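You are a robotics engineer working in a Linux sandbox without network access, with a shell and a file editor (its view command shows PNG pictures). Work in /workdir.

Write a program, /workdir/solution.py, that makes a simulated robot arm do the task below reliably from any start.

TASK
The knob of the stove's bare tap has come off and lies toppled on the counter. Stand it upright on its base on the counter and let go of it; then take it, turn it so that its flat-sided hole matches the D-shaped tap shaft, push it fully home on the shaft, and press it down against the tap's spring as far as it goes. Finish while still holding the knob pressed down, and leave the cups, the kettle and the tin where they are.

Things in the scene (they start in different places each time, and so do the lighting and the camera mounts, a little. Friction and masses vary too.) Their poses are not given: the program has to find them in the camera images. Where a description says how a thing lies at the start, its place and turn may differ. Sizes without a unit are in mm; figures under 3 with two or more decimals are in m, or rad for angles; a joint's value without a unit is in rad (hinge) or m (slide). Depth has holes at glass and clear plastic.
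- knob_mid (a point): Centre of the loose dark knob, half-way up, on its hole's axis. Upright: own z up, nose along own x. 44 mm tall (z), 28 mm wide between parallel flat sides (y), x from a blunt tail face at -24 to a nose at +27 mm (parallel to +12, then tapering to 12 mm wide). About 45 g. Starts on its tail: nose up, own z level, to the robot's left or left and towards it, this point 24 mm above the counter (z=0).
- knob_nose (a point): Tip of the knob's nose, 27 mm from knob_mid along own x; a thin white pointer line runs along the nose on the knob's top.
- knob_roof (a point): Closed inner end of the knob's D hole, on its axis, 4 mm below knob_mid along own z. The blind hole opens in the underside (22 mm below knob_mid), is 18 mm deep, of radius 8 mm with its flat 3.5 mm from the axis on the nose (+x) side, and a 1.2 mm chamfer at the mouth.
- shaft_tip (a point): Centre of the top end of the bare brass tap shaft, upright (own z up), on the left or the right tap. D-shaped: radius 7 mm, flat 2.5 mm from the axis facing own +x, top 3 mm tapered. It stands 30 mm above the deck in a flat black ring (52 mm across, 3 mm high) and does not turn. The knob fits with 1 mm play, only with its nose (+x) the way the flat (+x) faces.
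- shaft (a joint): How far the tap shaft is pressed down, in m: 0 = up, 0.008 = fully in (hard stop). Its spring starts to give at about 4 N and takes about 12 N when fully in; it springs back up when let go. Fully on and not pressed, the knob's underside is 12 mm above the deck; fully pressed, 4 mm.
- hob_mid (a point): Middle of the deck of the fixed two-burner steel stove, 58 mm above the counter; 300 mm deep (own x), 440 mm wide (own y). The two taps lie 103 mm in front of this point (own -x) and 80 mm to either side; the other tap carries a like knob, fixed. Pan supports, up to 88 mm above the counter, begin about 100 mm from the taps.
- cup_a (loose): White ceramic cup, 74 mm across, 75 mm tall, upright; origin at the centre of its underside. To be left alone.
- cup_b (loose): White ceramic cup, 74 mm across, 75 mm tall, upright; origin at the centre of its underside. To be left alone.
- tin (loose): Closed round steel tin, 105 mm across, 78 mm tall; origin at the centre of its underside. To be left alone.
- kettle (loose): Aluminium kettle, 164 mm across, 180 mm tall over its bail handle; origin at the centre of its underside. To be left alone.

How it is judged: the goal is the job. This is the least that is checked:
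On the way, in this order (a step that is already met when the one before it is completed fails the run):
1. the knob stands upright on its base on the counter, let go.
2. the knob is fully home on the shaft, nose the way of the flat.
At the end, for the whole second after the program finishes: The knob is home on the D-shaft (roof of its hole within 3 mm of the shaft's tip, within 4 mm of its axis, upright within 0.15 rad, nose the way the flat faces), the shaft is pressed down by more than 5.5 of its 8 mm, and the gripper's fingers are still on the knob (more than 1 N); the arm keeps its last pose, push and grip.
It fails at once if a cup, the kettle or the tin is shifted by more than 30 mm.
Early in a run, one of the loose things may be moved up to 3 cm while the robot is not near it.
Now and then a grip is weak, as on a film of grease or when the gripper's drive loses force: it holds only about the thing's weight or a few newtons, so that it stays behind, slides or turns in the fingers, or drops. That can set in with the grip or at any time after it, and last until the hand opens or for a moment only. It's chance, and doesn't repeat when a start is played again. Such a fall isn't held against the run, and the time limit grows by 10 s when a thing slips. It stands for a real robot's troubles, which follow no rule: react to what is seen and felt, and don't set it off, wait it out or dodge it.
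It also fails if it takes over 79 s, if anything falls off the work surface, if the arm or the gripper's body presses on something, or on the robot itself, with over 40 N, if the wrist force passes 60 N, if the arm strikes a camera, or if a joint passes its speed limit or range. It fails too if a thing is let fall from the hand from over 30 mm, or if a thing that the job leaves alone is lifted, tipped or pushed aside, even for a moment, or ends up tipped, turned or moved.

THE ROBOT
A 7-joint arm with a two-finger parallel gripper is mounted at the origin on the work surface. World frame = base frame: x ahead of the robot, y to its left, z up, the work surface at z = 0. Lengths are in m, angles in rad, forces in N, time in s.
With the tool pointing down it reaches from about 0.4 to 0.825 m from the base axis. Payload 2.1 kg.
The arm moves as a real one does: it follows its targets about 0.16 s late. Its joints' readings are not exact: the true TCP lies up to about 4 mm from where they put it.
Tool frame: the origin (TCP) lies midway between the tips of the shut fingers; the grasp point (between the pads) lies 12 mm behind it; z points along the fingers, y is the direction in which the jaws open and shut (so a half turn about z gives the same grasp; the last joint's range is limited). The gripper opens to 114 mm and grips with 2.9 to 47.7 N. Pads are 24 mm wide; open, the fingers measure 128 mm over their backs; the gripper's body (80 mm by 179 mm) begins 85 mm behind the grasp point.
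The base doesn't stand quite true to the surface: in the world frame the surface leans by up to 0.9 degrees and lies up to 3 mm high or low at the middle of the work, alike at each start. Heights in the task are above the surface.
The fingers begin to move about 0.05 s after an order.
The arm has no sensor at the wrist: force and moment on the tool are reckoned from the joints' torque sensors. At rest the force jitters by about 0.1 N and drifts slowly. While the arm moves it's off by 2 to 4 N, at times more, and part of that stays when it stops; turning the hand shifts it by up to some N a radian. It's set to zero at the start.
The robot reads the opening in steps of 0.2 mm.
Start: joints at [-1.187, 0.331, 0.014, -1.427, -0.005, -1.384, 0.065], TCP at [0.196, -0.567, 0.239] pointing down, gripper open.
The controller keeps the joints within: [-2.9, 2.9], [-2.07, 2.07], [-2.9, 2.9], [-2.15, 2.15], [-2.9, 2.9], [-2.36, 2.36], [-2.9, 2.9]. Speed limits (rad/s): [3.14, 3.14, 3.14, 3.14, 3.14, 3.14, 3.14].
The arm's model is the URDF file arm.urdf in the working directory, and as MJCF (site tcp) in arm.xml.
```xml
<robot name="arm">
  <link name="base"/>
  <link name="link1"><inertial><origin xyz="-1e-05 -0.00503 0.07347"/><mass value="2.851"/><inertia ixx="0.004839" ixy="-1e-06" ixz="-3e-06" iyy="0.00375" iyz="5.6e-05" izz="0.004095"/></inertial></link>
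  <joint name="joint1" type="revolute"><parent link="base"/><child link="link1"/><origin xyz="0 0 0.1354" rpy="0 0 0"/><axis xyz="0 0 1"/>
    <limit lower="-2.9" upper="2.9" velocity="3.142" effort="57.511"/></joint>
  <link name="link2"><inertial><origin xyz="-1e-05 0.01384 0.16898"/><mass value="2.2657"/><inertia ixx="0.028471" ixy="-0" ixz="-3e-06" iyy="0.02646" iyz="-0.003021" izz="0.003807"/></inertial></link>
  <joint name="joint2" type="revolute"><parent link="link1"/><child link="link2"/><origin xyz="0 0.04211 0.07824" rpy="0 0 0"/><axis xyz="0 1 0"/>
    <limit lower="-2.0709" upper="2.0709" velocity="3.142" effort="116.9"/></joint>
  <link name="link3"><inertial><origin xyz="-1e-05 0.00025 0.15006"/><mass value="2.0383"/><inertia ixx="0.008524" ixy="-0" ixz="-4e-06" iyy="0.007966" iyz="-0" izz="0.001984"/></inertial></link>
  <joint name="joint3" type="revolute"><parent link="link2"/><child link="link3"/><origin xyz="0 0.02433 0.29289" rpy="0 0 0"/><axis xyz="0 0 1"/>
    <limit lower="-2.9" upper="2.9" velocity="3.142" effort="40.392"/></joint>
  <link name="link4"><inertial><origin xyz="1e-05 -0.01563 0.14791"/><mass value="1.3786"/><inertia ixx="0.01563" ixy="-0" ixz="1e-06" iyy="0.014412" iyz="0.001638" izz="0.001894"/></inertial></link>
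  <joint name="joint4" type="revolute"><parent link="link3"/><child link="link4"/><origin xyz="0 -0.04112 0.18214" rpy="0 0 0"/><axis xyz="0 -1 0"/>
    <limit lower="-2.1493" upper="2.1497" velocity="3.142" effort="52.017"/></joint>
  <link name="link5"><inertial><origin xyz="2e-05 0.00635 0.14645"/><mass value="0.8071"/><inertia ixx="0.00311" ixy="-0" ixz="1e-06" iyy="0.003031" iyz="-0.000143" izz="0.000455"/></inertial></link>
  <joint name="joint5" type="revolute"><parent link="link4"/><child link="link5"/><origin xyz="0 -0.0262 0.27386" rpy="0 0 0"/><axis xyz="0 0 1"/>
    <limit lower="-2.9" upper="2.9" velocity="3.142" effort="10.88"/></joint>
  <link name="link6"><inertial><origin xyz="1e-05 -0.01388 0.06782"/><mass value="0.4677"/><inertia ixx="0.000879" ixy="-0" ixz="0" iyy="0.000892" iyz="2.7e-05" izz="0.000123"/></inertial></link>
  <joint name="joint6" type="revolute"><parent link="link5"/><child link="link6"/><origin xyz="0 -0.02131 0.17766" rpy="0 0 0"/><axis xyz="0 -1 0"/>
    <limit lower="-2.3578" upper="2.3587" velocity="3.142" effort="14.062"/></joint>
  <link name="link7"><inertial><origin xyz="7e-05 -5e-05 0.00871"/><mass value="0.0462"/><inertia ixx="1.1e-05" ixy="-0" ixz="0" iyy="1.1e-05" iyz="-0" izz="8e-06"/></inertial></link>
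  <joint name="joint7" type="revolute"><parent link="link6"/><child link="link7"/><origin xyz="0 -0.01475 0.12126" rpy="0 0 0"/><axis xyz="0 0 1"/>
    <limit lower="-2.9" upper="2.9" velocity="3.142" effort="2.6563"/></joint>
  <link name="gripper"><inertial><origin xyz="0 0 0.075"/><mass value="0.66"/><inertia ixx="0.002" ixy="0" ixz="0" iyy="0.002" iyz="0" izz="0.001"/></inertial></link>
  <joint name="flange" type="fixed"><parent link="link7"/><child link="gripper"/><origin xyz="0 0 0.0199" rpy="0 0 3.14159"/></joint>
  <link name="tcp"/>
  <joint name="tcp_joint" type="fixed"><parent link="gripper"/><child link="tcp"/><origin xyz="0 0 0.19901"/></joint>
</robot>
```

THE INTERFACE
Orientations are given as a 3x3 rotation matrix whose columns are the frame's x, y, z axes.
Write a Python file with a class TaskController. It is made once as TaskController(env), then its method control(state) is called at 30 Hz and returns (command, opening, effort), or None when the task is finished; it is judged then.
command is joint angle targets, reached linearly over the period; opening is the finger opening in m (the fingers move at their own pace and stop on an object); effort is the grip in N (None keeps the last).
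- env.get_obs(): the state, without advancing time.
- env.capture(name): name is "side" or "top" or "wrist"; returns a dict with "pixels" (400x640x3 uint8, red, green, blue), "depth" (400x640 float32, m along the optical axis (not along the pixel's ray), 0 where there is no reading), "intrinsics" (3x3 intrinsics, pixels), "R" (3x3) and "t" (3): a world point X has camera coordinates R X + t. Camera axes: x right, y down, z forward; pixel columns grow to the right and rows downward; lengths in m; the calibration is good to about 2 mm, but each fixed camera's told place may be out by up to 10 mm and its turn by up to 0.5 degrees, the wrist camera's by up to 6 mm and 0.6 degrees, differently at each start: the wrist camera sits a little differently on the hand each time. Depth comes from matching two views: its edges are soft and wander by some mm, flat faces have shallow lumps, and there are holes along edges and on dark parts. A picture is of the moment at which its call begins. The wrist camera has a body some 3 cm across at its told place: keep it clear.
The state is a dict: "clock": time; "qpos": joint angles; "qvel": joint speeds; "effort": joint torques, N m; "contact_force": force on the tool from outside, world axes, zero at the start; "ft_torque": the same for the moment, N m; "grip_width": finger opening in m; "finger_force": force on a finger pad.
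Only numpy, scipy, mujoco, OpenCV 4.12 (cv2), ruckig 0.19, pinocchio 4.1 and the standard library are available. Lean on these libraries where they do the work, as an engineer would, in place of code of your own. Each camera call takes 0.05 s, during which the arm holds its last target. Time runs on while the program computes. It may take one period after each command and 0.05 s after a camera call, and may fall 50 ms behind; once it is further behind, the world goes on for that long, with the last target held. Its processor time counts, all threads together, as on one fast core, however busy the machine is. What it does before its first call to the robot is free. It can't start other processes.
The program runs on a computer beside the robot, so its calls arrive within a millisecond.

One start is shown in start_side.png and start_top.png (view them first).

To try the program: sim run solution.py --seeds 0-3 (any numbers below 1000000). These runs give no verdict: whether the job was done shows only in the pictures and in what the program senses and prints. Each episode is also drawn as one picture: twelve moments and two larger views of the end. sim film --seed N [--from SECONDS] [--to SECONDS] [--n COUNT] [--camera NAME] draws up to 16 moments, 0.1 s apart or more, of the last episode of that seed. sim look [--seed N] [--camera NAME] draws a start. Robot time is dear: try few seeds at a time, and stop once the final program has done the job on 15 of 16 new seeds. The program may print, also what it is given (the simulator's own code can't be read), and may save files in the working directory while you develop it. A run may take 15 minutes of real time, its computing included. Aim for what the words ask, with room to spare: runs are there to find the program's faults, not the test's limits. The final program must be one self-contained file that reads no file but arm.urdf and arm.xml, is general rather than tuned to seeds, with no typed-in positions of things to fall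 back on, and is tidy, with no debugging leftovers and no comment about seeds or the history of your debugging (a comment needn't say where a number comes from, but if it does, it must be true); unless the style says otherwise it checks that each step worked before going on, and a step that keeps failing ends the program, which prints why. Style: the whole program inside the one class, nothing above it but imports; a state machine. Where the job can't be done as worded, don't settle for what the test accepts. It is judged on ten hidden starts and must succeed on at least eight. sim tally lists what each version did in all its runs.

View /workdir/start_side.png

View /workdir/start_top.png

```bash
cd /workdir; ls -la; cat arm.xml; sim --help; nproc; python -V
```

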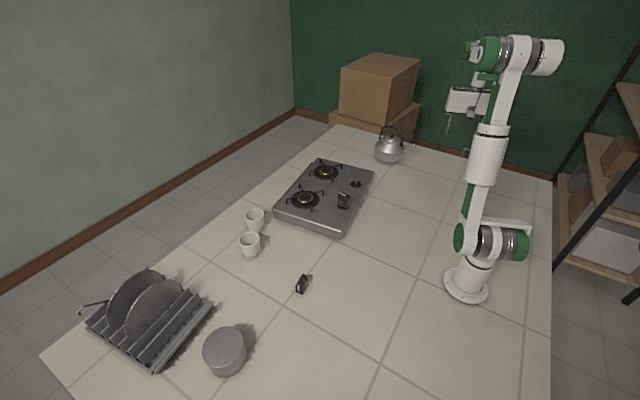

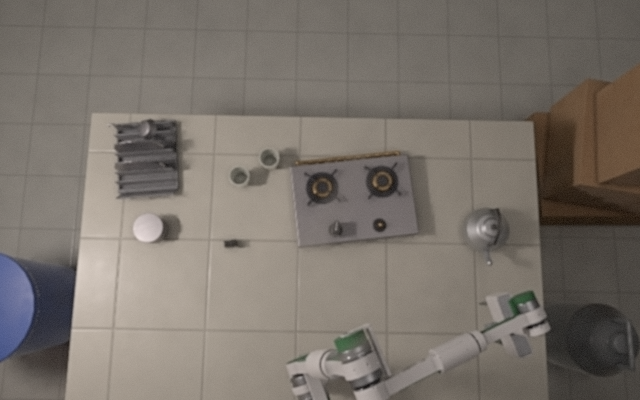

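```text
total 664
drwxr-xr-x  3 agent agent   4096 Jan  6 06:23 .
drwxr-xr-x 23 root  root    4096 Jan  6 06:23 ..
-rw-r--r--  1 agent agent   3466 Jan  1  1970 arm.urdf
-rw-r--r--  1 agent agent   2408 Jan  1  1970 arm.xml
drwxr-xr-x  2 agent agent   4096 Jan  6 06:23 pics
-rw-r--r--  1 agent agent 346855 Jan  1  1970 start_side.png
-rw-r--r--  1 agent agent 310097 Jan  1  1970 start_top.png
<mujoco model="arm">
  <compiler angle="radian" eulerseq="XYZ"/>
  <worldbody>
    <body name="link1" pos="0 0 0.1354" euler="0 0 0">
      <joint name="joint1" axis="0 0 1" range="-2.9 2.9" armature="0.282"/>
      <inertial pos="-1e-05 -0.00503 0.07347" mass="2.851" fullinertia="0.004839 0.00375 0.004095 -1e-06 -3e-06 5.6e-05"/>
      <body name="link2" pos="0 0.04211 0.07824" euler="0 0 0">
        <joint name="joint2" axis="0 1 0" range="-2.0709 2.0709" armature="0.573"/>
        <inertial pos="-1e-05 0.01384 0.16898" mass="2.2657" fullinertia="0.028471 0.02646 0.003807 -0 -3e-06 -0.003021"/>
        <body name="link3" pos="0 0.02433 0.29289" euler="0 0 0">
          <joint name="joint3" axis="0 0 1" range="-2.9 2.9" armature="0.123"/>
          <inertial pos="-1e-05 0.00025 0.15006" mass="2.0383" fullinertia="0.008524 0.007966 0.001984 -0 -4e-06 -0"/>
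          <body name="link4" pos="0 -0.04112 0.18214" euler="0 0 0">
            <joint name="joint4" axis="0 -1 0" range="-2.1493 2.1497" armature="0.134"/>
            <inertial pos="1e-05 -0.01563 0.14791" mass="1.3786" fullinertia="0.01563 0.014412 0.001894 -0 1e-06 0.001638"/>
            <body name="link5" pos="0 -0.0262 0.27386" euler="0 0 0">
              <joint name="joint5" axis="0 0 1" range="-2.9 2.9" armature="0.0207"/>
              <inertial pos="2e-05 0.00635 0.14645" mass="0.8071" fullinertia="0.00311 0.003031 0.000455 -0 1e-06 -0.000143"/>
              <body name="link6" pos="0 -0.02131 0.17766" euler="0 0 0">
                <joint name="joint6" axis="0 -1 0" range="-2.3578 2.3587" armature="0.0204"/>
                <inertial pos="1e-05 -0.01388 0.06782" mass="0.4677" fullinertia="0.000879 0.000892 0.000123 -0 0 2.7e-05"/>
                <body name="link7" pos="0 -0.01475 0.12126" euler="0 0 0">
                  <joint name="joint7" axis="0 0 1" range="-2.9 2.9" armature="0.00213"/>
                  <inertial pos="7e-05 -5e-05 0.00871" mass="0.0462" fullinertia="1.1e-05 1.1e-05 8e-06 -0 0 -0"/>
                  <body name="gripper" pos="0 0 0.0199" euler="0 0 3.14159">
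                    <inertial pos="0 0 0.075" mass="0.66" diaginertia="0.002 0.002 0.001"/>
                    <site name="tcp" pos="0 0 0.19901"/>
                  </body>
                </body>
              </body>
            </body>
          </body>
        </body>
      </body>
    </body>
  </worldbody>
</mujoco>usage: sim [-h] {run,look,film,tally} ...

positional arguments:
  {run,look,film,tally}

options:
  -h, --help            show this help message and exit
4
Python 3.13.15
```

```bash
cd /workdir; for c in run look film tally; do sim $c --help; done; sim look --seed 1 --camera wrist; sim look --seed 1 --camera top; ls pics; python -c "import matplotlib; print('mpl')"; pip list 2>/dev/null
```

```text
usage: sim run [-h] [--seeds SEEDS] [--film] program

positional arguments:
  program

options:
  -h, --help     show this help message and exit
  --seeds SEEDS
  --film
usage: sim look [-h] [--seed SEED] [--camera CAMERA]

options:
  -h, --help       show this help message and exit
  --seed SEED
  --camera CAMERA
usage: sim film [-h] [--seed SEED] [--from START] [--to STOP] [--n N]
                [--camera CAMERA]

options:
  -h, --help       show this help message and exit
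  --seed SEED
  --from START
  --to STOP
  --n N
  --camera CAMERA
usage: sim tally [-h] [program]

positional arguments:
  program

options:
  -h, --help  show this help message and exit
picture: /workdir/pics/look_1.png
picture: /workdir/pics/look_2.png
look_1.png
look_2.png
Traceback (most recent call last):
  File "<string>", line 1, in <module>
    import matplotlib; print('mpl')
    ^^^^^^^^^^^^^^^^^
ModuleNotFoundError: No module named 'matplotlib'
```

View /workdir/pics/look_1.png

View /workdir/pics/look_2.png

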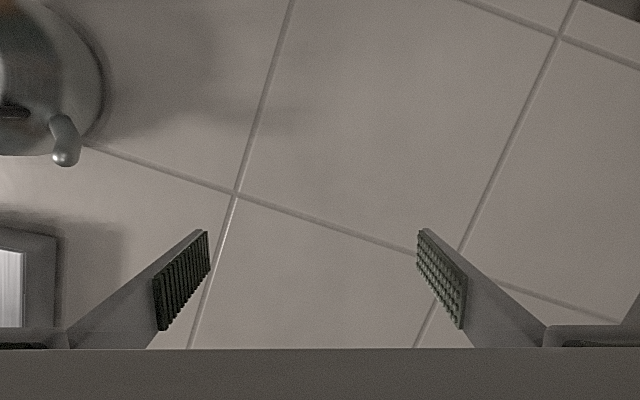

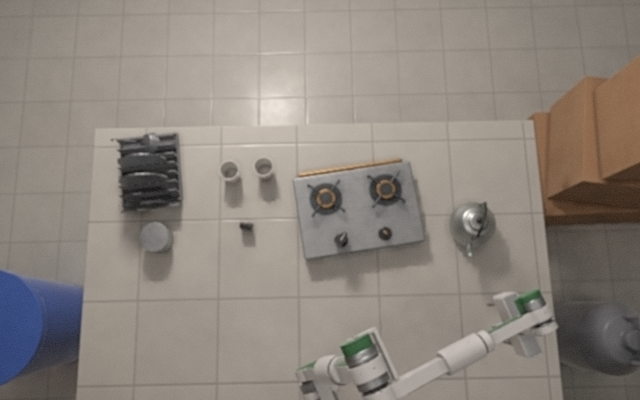

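```bash
cd /workdir; mkdir -p dev data; cat > dev/p0.py <<'E'
import numpy as np, pickle, time, os
class TaskController:
    def __init__(s, env): s.env=env
    def control(s, st):
        d={n:s.env.capture(n) for n in ('top','side','wrist')}; d['st']=st
        k=len([f for f in os.listdir('/workdir/data') if f.startswith('s0_')])
        pickle.dump(d,open(f'/workdir/data/s0_{k}_{int(time.time()*1000)%100000}.pk','wb'))
        np.set_printoptions(precision=4,suppress=True)
        print(st)
        for n in ('top','side','wrist'): print(n,d[n]['intrinsics'],d[n]['R'],-d[n]['R'].T@d[n]['t'], d[n].keys())
        return None
E
sim run dev/p0.py --seeds 0-5; ls data
```

```text
seed 0: ran (1.45 s)
  peaks (forces smoothed over 0.04 s; joint_speed as a share of its limit): {'wrist_N': 0.06, 'joint_speed': 0.0}
  printed:
    {'clock': 0.0, 'qpos': array([-1.1883,  0.3306,  0.0172, -1.4315, -0.0001, -1.3836,  0.0654]), 'qvel': array([ 0.0013, -0.0011, -0.0017,  0.0001,  0.0024,  0.0026, -0.0009]), 'effort': array([  0.1192, -23.8005,  -0.8071,  10.0937,  -0.3759,  -0.2578,
             0.0206]), 'contact_force': array([0., 0., 0.]), 'ft_torque': array([-0.0017, -0.0011, -0.0025]), 'finger_force': 0.0, 'grip_width': 0.113471}
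    top [[505.2609   0.     320.8092]
     [  0.     505.2609 206.8355]
     [  0.       0.       1.    ]] [[-0.0101 -0.9999 -0.0026]
     [-0.9837  0.0105 -0.1797]
     [ 0.1797  0.0008 -0.9837]] [ 0.2859 -0.027   1.839 ] dict_keys(['pixels', 'depth', 'intrinsics', 'R', 't'])
    side [[294.5227   0.     317.1391]
     [  0.     294.5227 199.1837]
     [  0.       0.       1.    ]] [[-0.8352 -0.5496  0.0186]
     [-0.3605  0.5215 -0.7734]
     [ 0.4154 -0.6526 -0.6337]] [0.116  0.7461 0.8203] dict_keys(['pixels', 'depth', 'intrinsics', 'R', 't'])
    wrist [[341.8847   0.     318.2705]
     [  0.     341.8847 199.6606]
     [  0.       0.       1.    ]] [[-0.9448 -0.3276 -0.0058]
     [-0.3203  0.9195  0.2279]
     [-0.0693  0.2172 -0.9737]] [ 0.2201 -0.6279  0.4154] dict_keys(['pixels', 'depth', 'intrinsics', 'R', 't'])
seed 1: ran (1.45 s)
  peaks (forces smoothed over 0.04 s; joint_speed as a share of its limit): {'wrist_N': 0.06, 'joint_speed': 0.0}
  printed:
    {'clock': 0.0, 'qpos': array([-1.1883,  0.3306,  0.0172, -1.4315, -0.0001, -1.3836,  0.0653]), 'qvel': array([ 0.0016, -0.0003,  0.0026,  0.0021,  0.0027,  0.0009, -0.0002]), 'effort': array([  0.1198, -23.7959,  -0.8048,  10.0993,  -0.3717,  -0.256 ,
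             0.0206]), 'contact_force': array([0., 0., 0.]), 'ft_torque': array([ 0.0025, -0.0057,  0.0017]), 'finger_force': 0.0, 'grip_width': 0.113471}
    top [[505.2609   0.     320.8092]
     [  0.     505.2609 206.8355]
     [  0.       0.       1.    ]] [[-0.0197 -0.9997 -0.0114]
     [-0.9825  0.0215 -0.1848]
     [ 0.185   0.0076 -0.9827]] [ 0.2635 -0.015   1.857 ] dict_keys(['pixels', 'depth', 'intrinsics', 'R', 't'])
    side [[294.5227   0.     317.1391]
     [  0.     294.5227 199.1837]
     [  0.       0.       1.    ]] [[-0.8521 -0.5232 -0.0125]
     [-0.3254  0.5484 -0.7703]
     [ 0.4098 -0.6523 -0.6376]] [0.1157 0.7599 0.8352] dict_keys(['pixels', 'depth', 'intrinsics', 'R', 't'])
    wrist [[341.8847   0.     318.2705]
     [  0.     341.8847 199.6606]
     [  0.       0.       1.    ]] [[-0.9448 -0.3276 -0.0058]
     [-0.3203  0.9195  0.2279]
     [-0.0693  0.2172 -0.9737]] [ 0.2201 -0.6279  0.4154] dict_keys(['pixels', 'depth', 'intrinsics', 'R', 't'])
seed 2: ran (1.45 s)
  peaks (forces smoothed over 0.04 s; joint_speed as a share of its limit): {'wrist_N': 0.06, 'joint_speed': 0.0}
  printed:
    {'clock': 0.0, 'qpos': array([-1.1882,  0.3306,  0.0172, -1.4315, -0.0002, -1.3836,  0.0653]), 'qvel': array([ 0.0049,  0.0006,  0.0015, -0.0015,  0.0024, -0.0002, -0.0009]), 'effort': array([  0.1191, -23.8002,  -0.8118,  10.0937,  -0.3746,  -0.2575,
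             0.0156]), 'contact_force': array([0., 0., 0.]), 'ft_torque': array([ 0.0006,  0.0033, -0.0018]), 'finger_force': 0.0, 'grip_width': 0.113471}
    top [[505.2609   0.     320.8092]
     [  0.     505.2609 206.8355]
     [  0.       0.       1.    ]] [[ 0.0138 -0.9998  0.015 ]
     [-0.9826 -0.0164 -0.1851]
     [ 0.1853 -0.0121 -0.9826]] [0.2785 0.     1.8668] dict_keys(['pixels', 'depth', 'intrinsics', 'R', 't'])
    side [[294.5227   0.     317.1391]
     [  0.     294.5227 199.1837]
     [  0.       0.       1.    ]] [[-0.8382 -0.5454  0.0023]
     [-0.3488  0.5326 -0.7711]
     [ 0.4194 -0.6472 -0.6367]] [0.1132 0.7663 0.8577] dict_keys(['pixels', 'depth', 'intrinsics', 'R', 't'])
    wrist [[341.8847   0.     318.2705]
     [  0.     341.8847 199.6606]
     [  0.       0.       1.    ]] [[-0.9448 -0.3276 -0.0058]
     [-0.3203  0.9195  0.2279]
     [-0.0693  0.2172 -0.9737]] [ 0.2201 -0.6279  0.4154] dict_keys(['pixels', 'depth', 'intrinsics', 'R', 't'])
seed 3: ran (1.45 s)
  peaks (forces smoothed over 0.04 s; joint_speed as a share of its limit): {'wrist_N': 0.06, 'joint_speed': 0.0}
  printed:
    {'clock': 0.0, 'qpos': array([-1.1883,  0.3306,  0.0172, -1.4315, -0.0001, -1.3836,  0.0653]), 'qvel': array([ 0.0038,  0.0011, -0.0003, -0.001 ,  0.0014, -0.0021, -0.0012]), 'effort': array([  0.1238, -23.7982,  -0.8094,  10.0894,  -0.3747,  -0.2548,
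             0.0215]), 'contact_force': array([0., 0., 0.]), 'ft_torque': array([-0.0016, -0.0023, -0.0035]), 'finger_force': 0.0, 'grip_width': 0.113471}
    top [[505.2609   0.     320.8092]
     [  0.     505.2609 206.8355]
     [  0.       0.       1.    ]] [[ 0.0233 -0.9997 -0.0021]
     [-0.9863 -0.0226 -0.1632]
     [ 0.1631  0.0058 -0.9866]] [ 0.2911 -0.0165  1.8667] dict_keys(['pixels', 'depth', 'intrinsics', 'R', 't'])
    side [[294.5227   0.     317.1391]
     [  0.     294.5227 199.1837]
     [  0.       0.       1.    ]] [[-0.8445 -0.5354  0.0134]
     [-0.3339  0.5068 -0.7948]
     [ 0.4187 -0.6757 -0.6068]] [0.0954 0.7737 0.823 ] dict_keys(['pixels', 'depth', 'intrinsics', 'R', 't'])
    wrist [[341.8847   0.     318.2705]
     [  0.     341.8847 199.6606]
     [  0.       0.       1.    ]] [[-0.9448 -0.3276 -0.0058]
     [-0.3203  0.9195  0.2279]
     [-0.0693  0.2172 -0.9737]] [ 0.2201 -0.6279  0.4154] dict_keys(['pixels', 'depth', 'intrinsics', 'R', 't'])
seed 4: ran (1.45 s)
  peaks (forces smoothed over 0.04 s; joint_speed as a share of its limit): {'wrist_N': 0.06, 'joint_speed': 0.0}
  printed:
    {'clock': 0.0, 'qpos': array([-1.1883,  0.3306,  0.0172, -1.4315, -0.0001, -1.3836,  0.0653]), 'qvel': array([ 0.0029, -0.0011, -0.0008,  0.0007,  0.0022, -0.0012, -0.0012]), 'effort': array([  0.1208, -23.8039,  -0.8111,  10.0945,  -0.3769,  -0.2513,
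             0.0145]), 'contact_force': array([0., 0., 0.]), 'ft_torque': array([ 0.0065, -0.0047,  0.007 ]), 'finger_force': 0.0, 'grip_width': 0.113471}
    top [[505.2609   0.     320.8092]
     [  0.     505.2609 206.8355]
     [  0.       0.       1.    ]] [[ 0.0091 -0.9999 -0.0108]
     [-0.9826 -0.0069 -0.1855]
     [ 0.1854  0.0123 -0.9826]] [ 0.2654 -0.0287  1.8586] dict_keys(['pixels', 'depth', 'intrinsics', 'R', 't'])
    side [[294.5227   0.     317.1391]
     [  0.     294.5227 199.1837]
     [  0.       0.       1.    ]] [[-0.8567 -0.5157  0.0077]
     [-0.342   0.5569 -0.7569]
     [ 0.3861 -0.6511 -0.6535]] [0.1313 0.7314 0.8497] dict_keys(['pixels', 'depth', 'intrinsics', 'R', 't'])
    wrist [[341.8847   0.     318.2705]
     [  0.     341.8847 199.6606]
     [  0.       0.       1.    ]] [[-0.9448 -0.3276 -0.0058]
     [-0.3203  0.9195  0.2279]
     [-0.0693  0.2172 -0.9737]] [ 0.2201 -0.6279  0.4154] dict_keys(['pixels', 'depth', 'intrinsics', 'R', 't'])
seed 5: ran (1.45 s)
  peaks (forces smoothed over 0.04 s; joint_speed as a share of its limit): {'wrist_N': 0.06, 'joint_speed': 0.0}
  printed:
    {'clock': 0.0, 'qpos': array([-1.1883,  0.3306,  0.0172, -1.4315, -0.0001, -1.3836,  0.0653]), 'qvel': array([ 0.0024, -0.0021,  0.0009,  0.0001,  0.0023, -0.0036, -0.0025]), 'effort': array([  0.1227, -23.8051,  -0.8068,  10.0872,  -0.3777,  -0.2586,
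             0.0225]), 'contact_force': array([0., 0., 0.]), 'ft_torque': array([-0.0005,  0.0015,  0.0024]), 'finger_force': 0.0, 'grip_width': 0.113471}
    top [[505.2609   0.     320.8092]
     [  0.     505.2609 206.8355]
     [  0.       0.       1.    ]] [[-0.0187 -0.9998  0.007 ]
     [-0.9838  0.0171 -0.1783]
     [ 0.1782 -0.0102 -0.9839]] [ 0.2755 -0.0044  1.8475] dict_keys(['pixels', 'depth', 'intrinsics', 'R', 't'])
    side [[294.5227   0.     317.1391]
     [  0.     294.5227 199.1837]
     [  0.       0.       1.    ]] [[-0.8485 -0.5288 -0.0213]
     [-0.3164  0.5391 -0.7806]
     [ 0.4242 -0.6555 -0.6247]] [0.0966 0.7562 0.8429] dict_keys(['pixels', 'depth', 'intrinsics', 'R', 't'])
    wrist [[341.8847   0.     318.2705]
     [  0.     341.8847 199.6606]
     [  0.       0.       1.    ]] [[-0.9448 -0.3276 -0.0058]
     [-0.3203  0.9195  0.2279]
     [-0.0693  0.2172 -0.9737]] [ 0.2201 -0.6279  0.4154] dict_keys(['pixels', 'depth', 'intrinsics', 'R', 't'])
6 run
s0_0_60668.pk
s0_1_61486.pk
s0_2_61506.pk
s0_3_61508.pk
s0_4_65042.pk
s0_5_65602.pk
```

```bash
cd /workdir; cat > dev/u.py <<'E'
import numpy as np, pickle, cv2, glob, mujoco
np.set_printoptions(precision=4,suppress=True,linewidth=160)
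def cloud(c):
    K=c['intrinsics']; d=c['depth']; v,u=np.mgrid[:400,:640]
    P=np.stack([(u-K[0,2])/K[0,0]*d,(v-K[1,2])/K[1,1]*d,d],-1)
    return (P-c['t'])@c['R']
def hm(c,lo=-0.02,hi=0.12):
    z=cloud(c)[...,2]; im=cv2.applyColorMap((np.clip((z-lo)/(hi-lo),0,1)*255).astype(np.uint8),cv2.COLORMAP_TURBO); im[c['depth']==0]=0; return im
def bgr(c): return np.ascontiguousarray(c['pixels'][...,::-1])
m=mujoco.MjModel.from_xml_path('/workdir/arm.xml'); D=mujoco.MjData(m)
def fk(q):
    D.qpos[:]=q; mujoco.mj_kinematics(m,D); return D.site_xpos[0].copy(),D.site_xmat[0].reshape(3,3).copy()
E
cat > dev/v0.py <<'E'
from u import *
fs=sorted(glob.glob('/workdir/data/s0_*'))
rows=[]
for f in fs:
    d=pickle.load(open(f,'rb'))
    r=[cv2.resize(x[100:290,110:540],None,fx=1.5,fy=1.5) for x in (bgr(d['top']),hm(d['top']))]
    r+=[cv2.resize(x[140:330,170:430],None,fx=1.5,fy=1.5) for x in (bgr(d['side']),hm(d['side']))]
    rows.append(np.hstack(r))
cv2.imwrite('/workdir/pics/a.png',np.vstack(rows))
p,R=fk(d['st']['qpos']); c=d['wrist']; print(p,R); print(R.T@(-c['R'].T@c['t']-p)); print(R.T@c['R'].T)
cv2.imwrite('/workdir/pics/b.png',np.hstack([bgr(c),hm(c,-0.02,0.35)]))
E
cd dev; python v0.py
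```

View /workdir/pics/a.png

View /workdir/pics/b.png

```text
[ 0.1977 -0.5647  0.2364] [[ 0.3274 -0.9449  0.0034]
 [-0.9449 -0.3274  0.0059]
 [-0.0044 -0.0052 -1.    ]]
[ 0.0663 -0.0014 -0.1793]
[[ 0.0003 -0.9747 -0.2236]
 [ 1.      0.0004 -0.0006]
 [ 0.0006 -0.2236  0.9747]]
```

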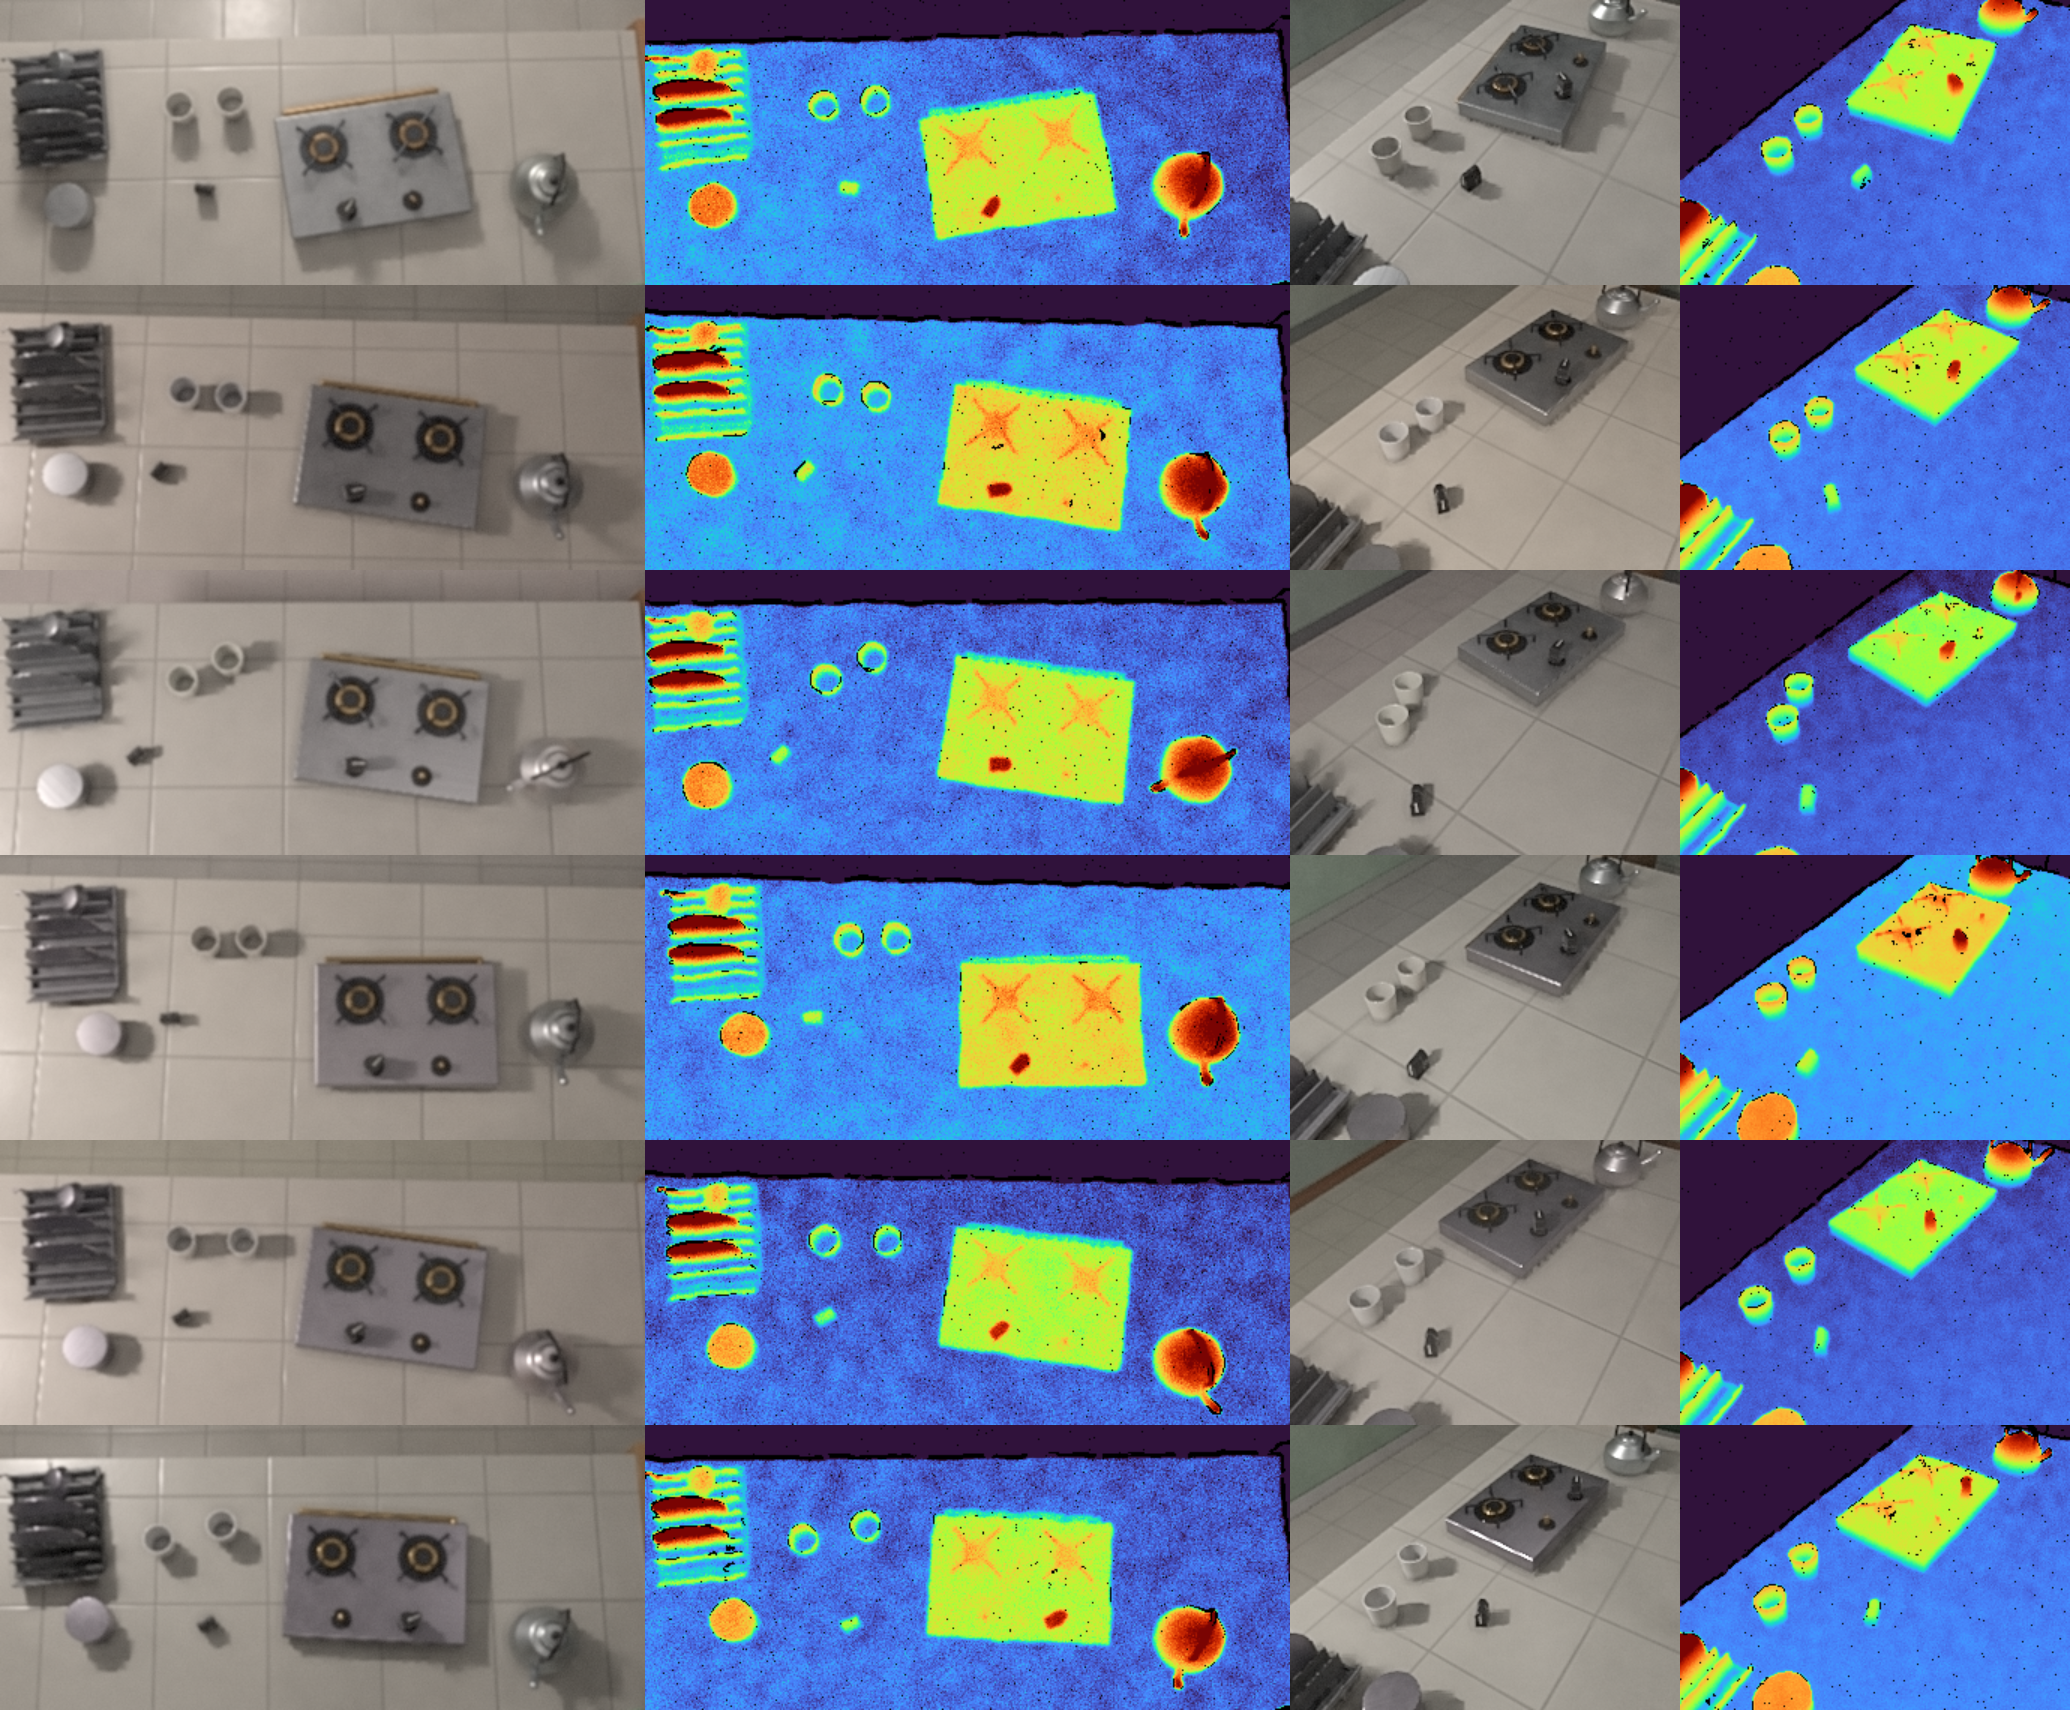

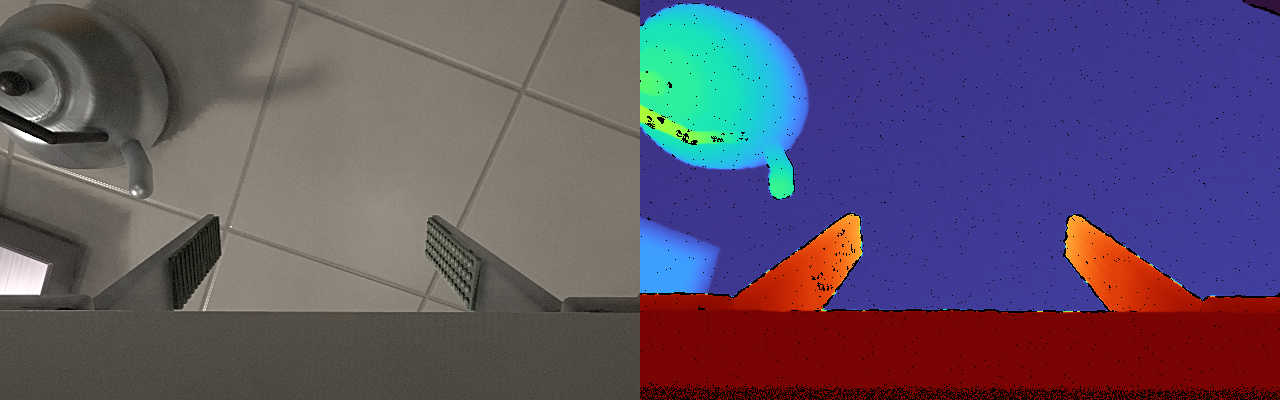

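```bash
cd /workdir; cat > dev/p1.py <<'E'
import numpy as np, pickle, time, os, cv2, mujoco
from scipy.spatial.transform import Rotation as Rot
from scipy import ndimage
class TaskController:
    def __init__(s, env):
        s.env=env; s.m=mujoco.MjModel.from_xml_path('arm.xml'); s.d=mujoco.MjData(s.m); s.g=None; s.log=[]; s.caps=[]; s.open=0.114; s.eff=30
    def fk(s,q):
        s.d.qpos[:]=q; mujoco.mj_kinematics(s.m,s.d); return s.d.site_xpos[0].copy(), s.d.site_xmat[0].reshape(3,3).copy()
    def ik(s,p,R,q):
        q=q.copy(); J=np.zeros((6,7))
        for i in range(30):
            p0,R0=s.fk(q); e=np.r_[p-p0,Rot.from_matrix(R@R0.T).as_rotvec()]
            if np.abs(e).max()<1e-6: break
            mujoco.mj_comPos(s.m,s.d); mujoco.mj_jacSite(s.m,s.d,J[:3],J[3:],0); J[:,2]=0
            q+=J.T@np.linalg.solve(J@J.T+1e-5*np.eye(6),e)
        return q
    def down(s,yaw): return Rot.from_euler('z',yaw).as_matrix()@np.diag([1.,-1,-1])
    def move(s,p,R,T):
        p0,R0=s.fk(s.q); w=Rot.from_matrix(R@R0.T).as_rotvec(); n=int(T*30)
        for i in range(1,n+1):
            u=i/n; u=u**3*(10-15*u+6*u*u)
            s.q=s.ik(p0+(p-p0)*u,Rot.from_rotvec(w*u).as_matrix()@R0,s.q); yield
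    def wait(s,T):
        for i in range(int(T*30)): yield
    def cap(s,tag,n='wrist'):
        c=s.env.capture(n); c['st']=s.st; c['tag']=tag; c['cmd']=s.q.copy(); s.caps.append(c); return c
    def cloud(s,c):
        K=c['intrinsics']; d=c['depth']; v,u=np.mgrid[:400,:640]
        return (np.stack([(u-K[0,2])/K[0,0]*d,(v-K[1,2])/K[1,1]*d,d],-1)-c['t'])@c['R']
    def run(s):
        c=s.cap('top','top'); s.cap('top2','top'); s.cap('side','side'); s.cap('w0'); P=s.cloud(c); z=cv2.medianBlur(P[...,2].astype(np.float32),3)
        ok=(c['depth']>0)&(P[...,0]>0.3)&(P[...,0]<1)&(abs(P[...,1])<0.7); a=ok&(abs(z)<0.025)
        co=np.linalg.lstsq(np.c_[P[a][:,:2],np.ones(a.sum())],P[a][:,2],rcond=None)[0]; h=z-P[...,:2]@co[:2]-co[2]
        L,n=ndimage.label(ok&(h>0.025)); ar=np.bincount(L.ravel()); ar[0]=0
        st=(L==ar.argmax())&(h>0.048)&(h<0.07)
        (cx,cy),(w,hh),an=cv2.minAreaRect(P[st][:,:2].astype(np.float32)); an=(np.radians(an)+np.pi/4)%(np.pi/2)-np.pi/4
        Rz=Rot.from_euler('z',an).as_matrix()[:2,:2]; taps=[np.array([cx,cy])+Rz@[-.103,y] for y in(.08,-.08)]
        tap=min(taps,key=lambda t:h[ok&(np.linalg.norm(P[...,:2]-t,axis=-1)<0.02)].mean())
        ks=[i for i in range(1,n+1) if 25<ar[i]<160 and c['pixels'][L==i].mean()<90 and h[L==i].max()<0.065]
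        kn=P[L==ks[0]].mean(0); print(co,cx,cy,w,hh,an,tap,kn,len(ks))
        yield from s.move(np.r_[tap,0.2],s.down(-0.3),2.2); yield from s.wait(.5); s.cap('s200')
        yield from s.move(np.r_[tap,0.115],s.down(0),1); yield from s.wait(.5); s.cap('s115'); s.cap('s115b')
        yield from s.move(np.r_[tap-[.05,0],0.115],s.down(0),.8); yield from s.wait(.5); s.cap('s115off')
        yield from s.move(np.r_[tap,0.14],s.down(0),.6)
        yield from s.move(np.r_[tap,0.14],s.down(1.57),1.3); yield from s.wait(.5); s.cap('s140_90')
        yield from s.move(np.r_[tap,0.14],s.down(-1.5),2.2); yield from s.wait(.5); s.cap('s140_-90')
        yield from s.move(np.r_[tap,0.2],s.down(-1),.6)
        yield from s.move(np.r_[kn[:2],0.16],s.down(0.5),1.8); yield from s.wait(.5); s.cap('k160')
        yield from s.move(np.r_[kn[:2],0.075],s.down(1.57),1.3); yield from s.wait(.5); s.cap('k75')
        s.open=0.028; yield from s.wait(1.); s.cap('f28')
        s.open=0.0; yield from s.wait(.6); s.cap('f0')
        pickle.dump((s.caps,s.log),open(f'/workdir/data/p1_{int(kn[1]*1e4)}.pk','wb'))
    def control(s, st):
        s.st=st
        if s.g is None: s.q=st['qpos'].copy(); s.g=s.run()
        try: next(s.g)
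        except StopIteration: return None
        s.log.append((st,s.q.copy(),s.open))
        return s.q,s.open,s.eff
E
sim run dev/p1.py --seeds 0-2; ls data
```

```text
seed 0: ran (18.9 s)
  peaks (forces smoothed over 0.04 s; joint_speed as a share of its limit): {'wrist_N': 1.4, 'joint_speed': 0.82}
  printed:
    [-0.00575441  0.00559143  0.00445195] 0.615422785282135 -0.2069050371646881 0.44138091802597046 0.3024861216545105 -0.1502594102858512 [ 0.50160779 -0.27058507] [0.55948912 0.40968548 0.0455191 ] 1
seed 1: ran (18.9 s)
  peaks (forces smoothed over 0.04 s; joint_speed as a share of its limit): {'wrist_N': 1.29, 'joint_speed': 0.82}
  printed:
    [-0.00695121  0.01129634  0.00560544] 0.5938368439674377 -0.13497000932693481 0.2995554506778717 0.436437726020813 0.1343203745169702 [ 0.50247796 -0.22804285] [0.54468453 0.27204028 0.0495699 ] 1
seed 2: ran (18.9 s)
  peaks (forces smoothed over 0.04 s; joint_speed as a share of its limit): {'wrist_N': 1.37, 'joint_speed': 0.82}
  printed:
    [-0.00282362  0.00542789  0.00886179] 0.5998268127441406 -0.2045740783214569 0.43732768297195435 0.30446335673332214 -0.1281578363992839 [ 0.48744693 -0.27075385] [0.552214   0.35518788 0.05119575] 1
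seed 0 drawn, picture: /workdir/pics/film_9_0.png
seed 1 drawn, picture: /workdir/pics/film_9_1.png
seed 2 drawn, picture: /workdir/pics/film_9_2.png
3 run
p1_2720.pk
p1_3551.pk
p1_4096.pk
s0_0_60668.pk
s0_1_61486.pk
s0_2_61506.pk
s0_3_61508.pk
s0_4_65042.pk
s0_5_65602.pk
```

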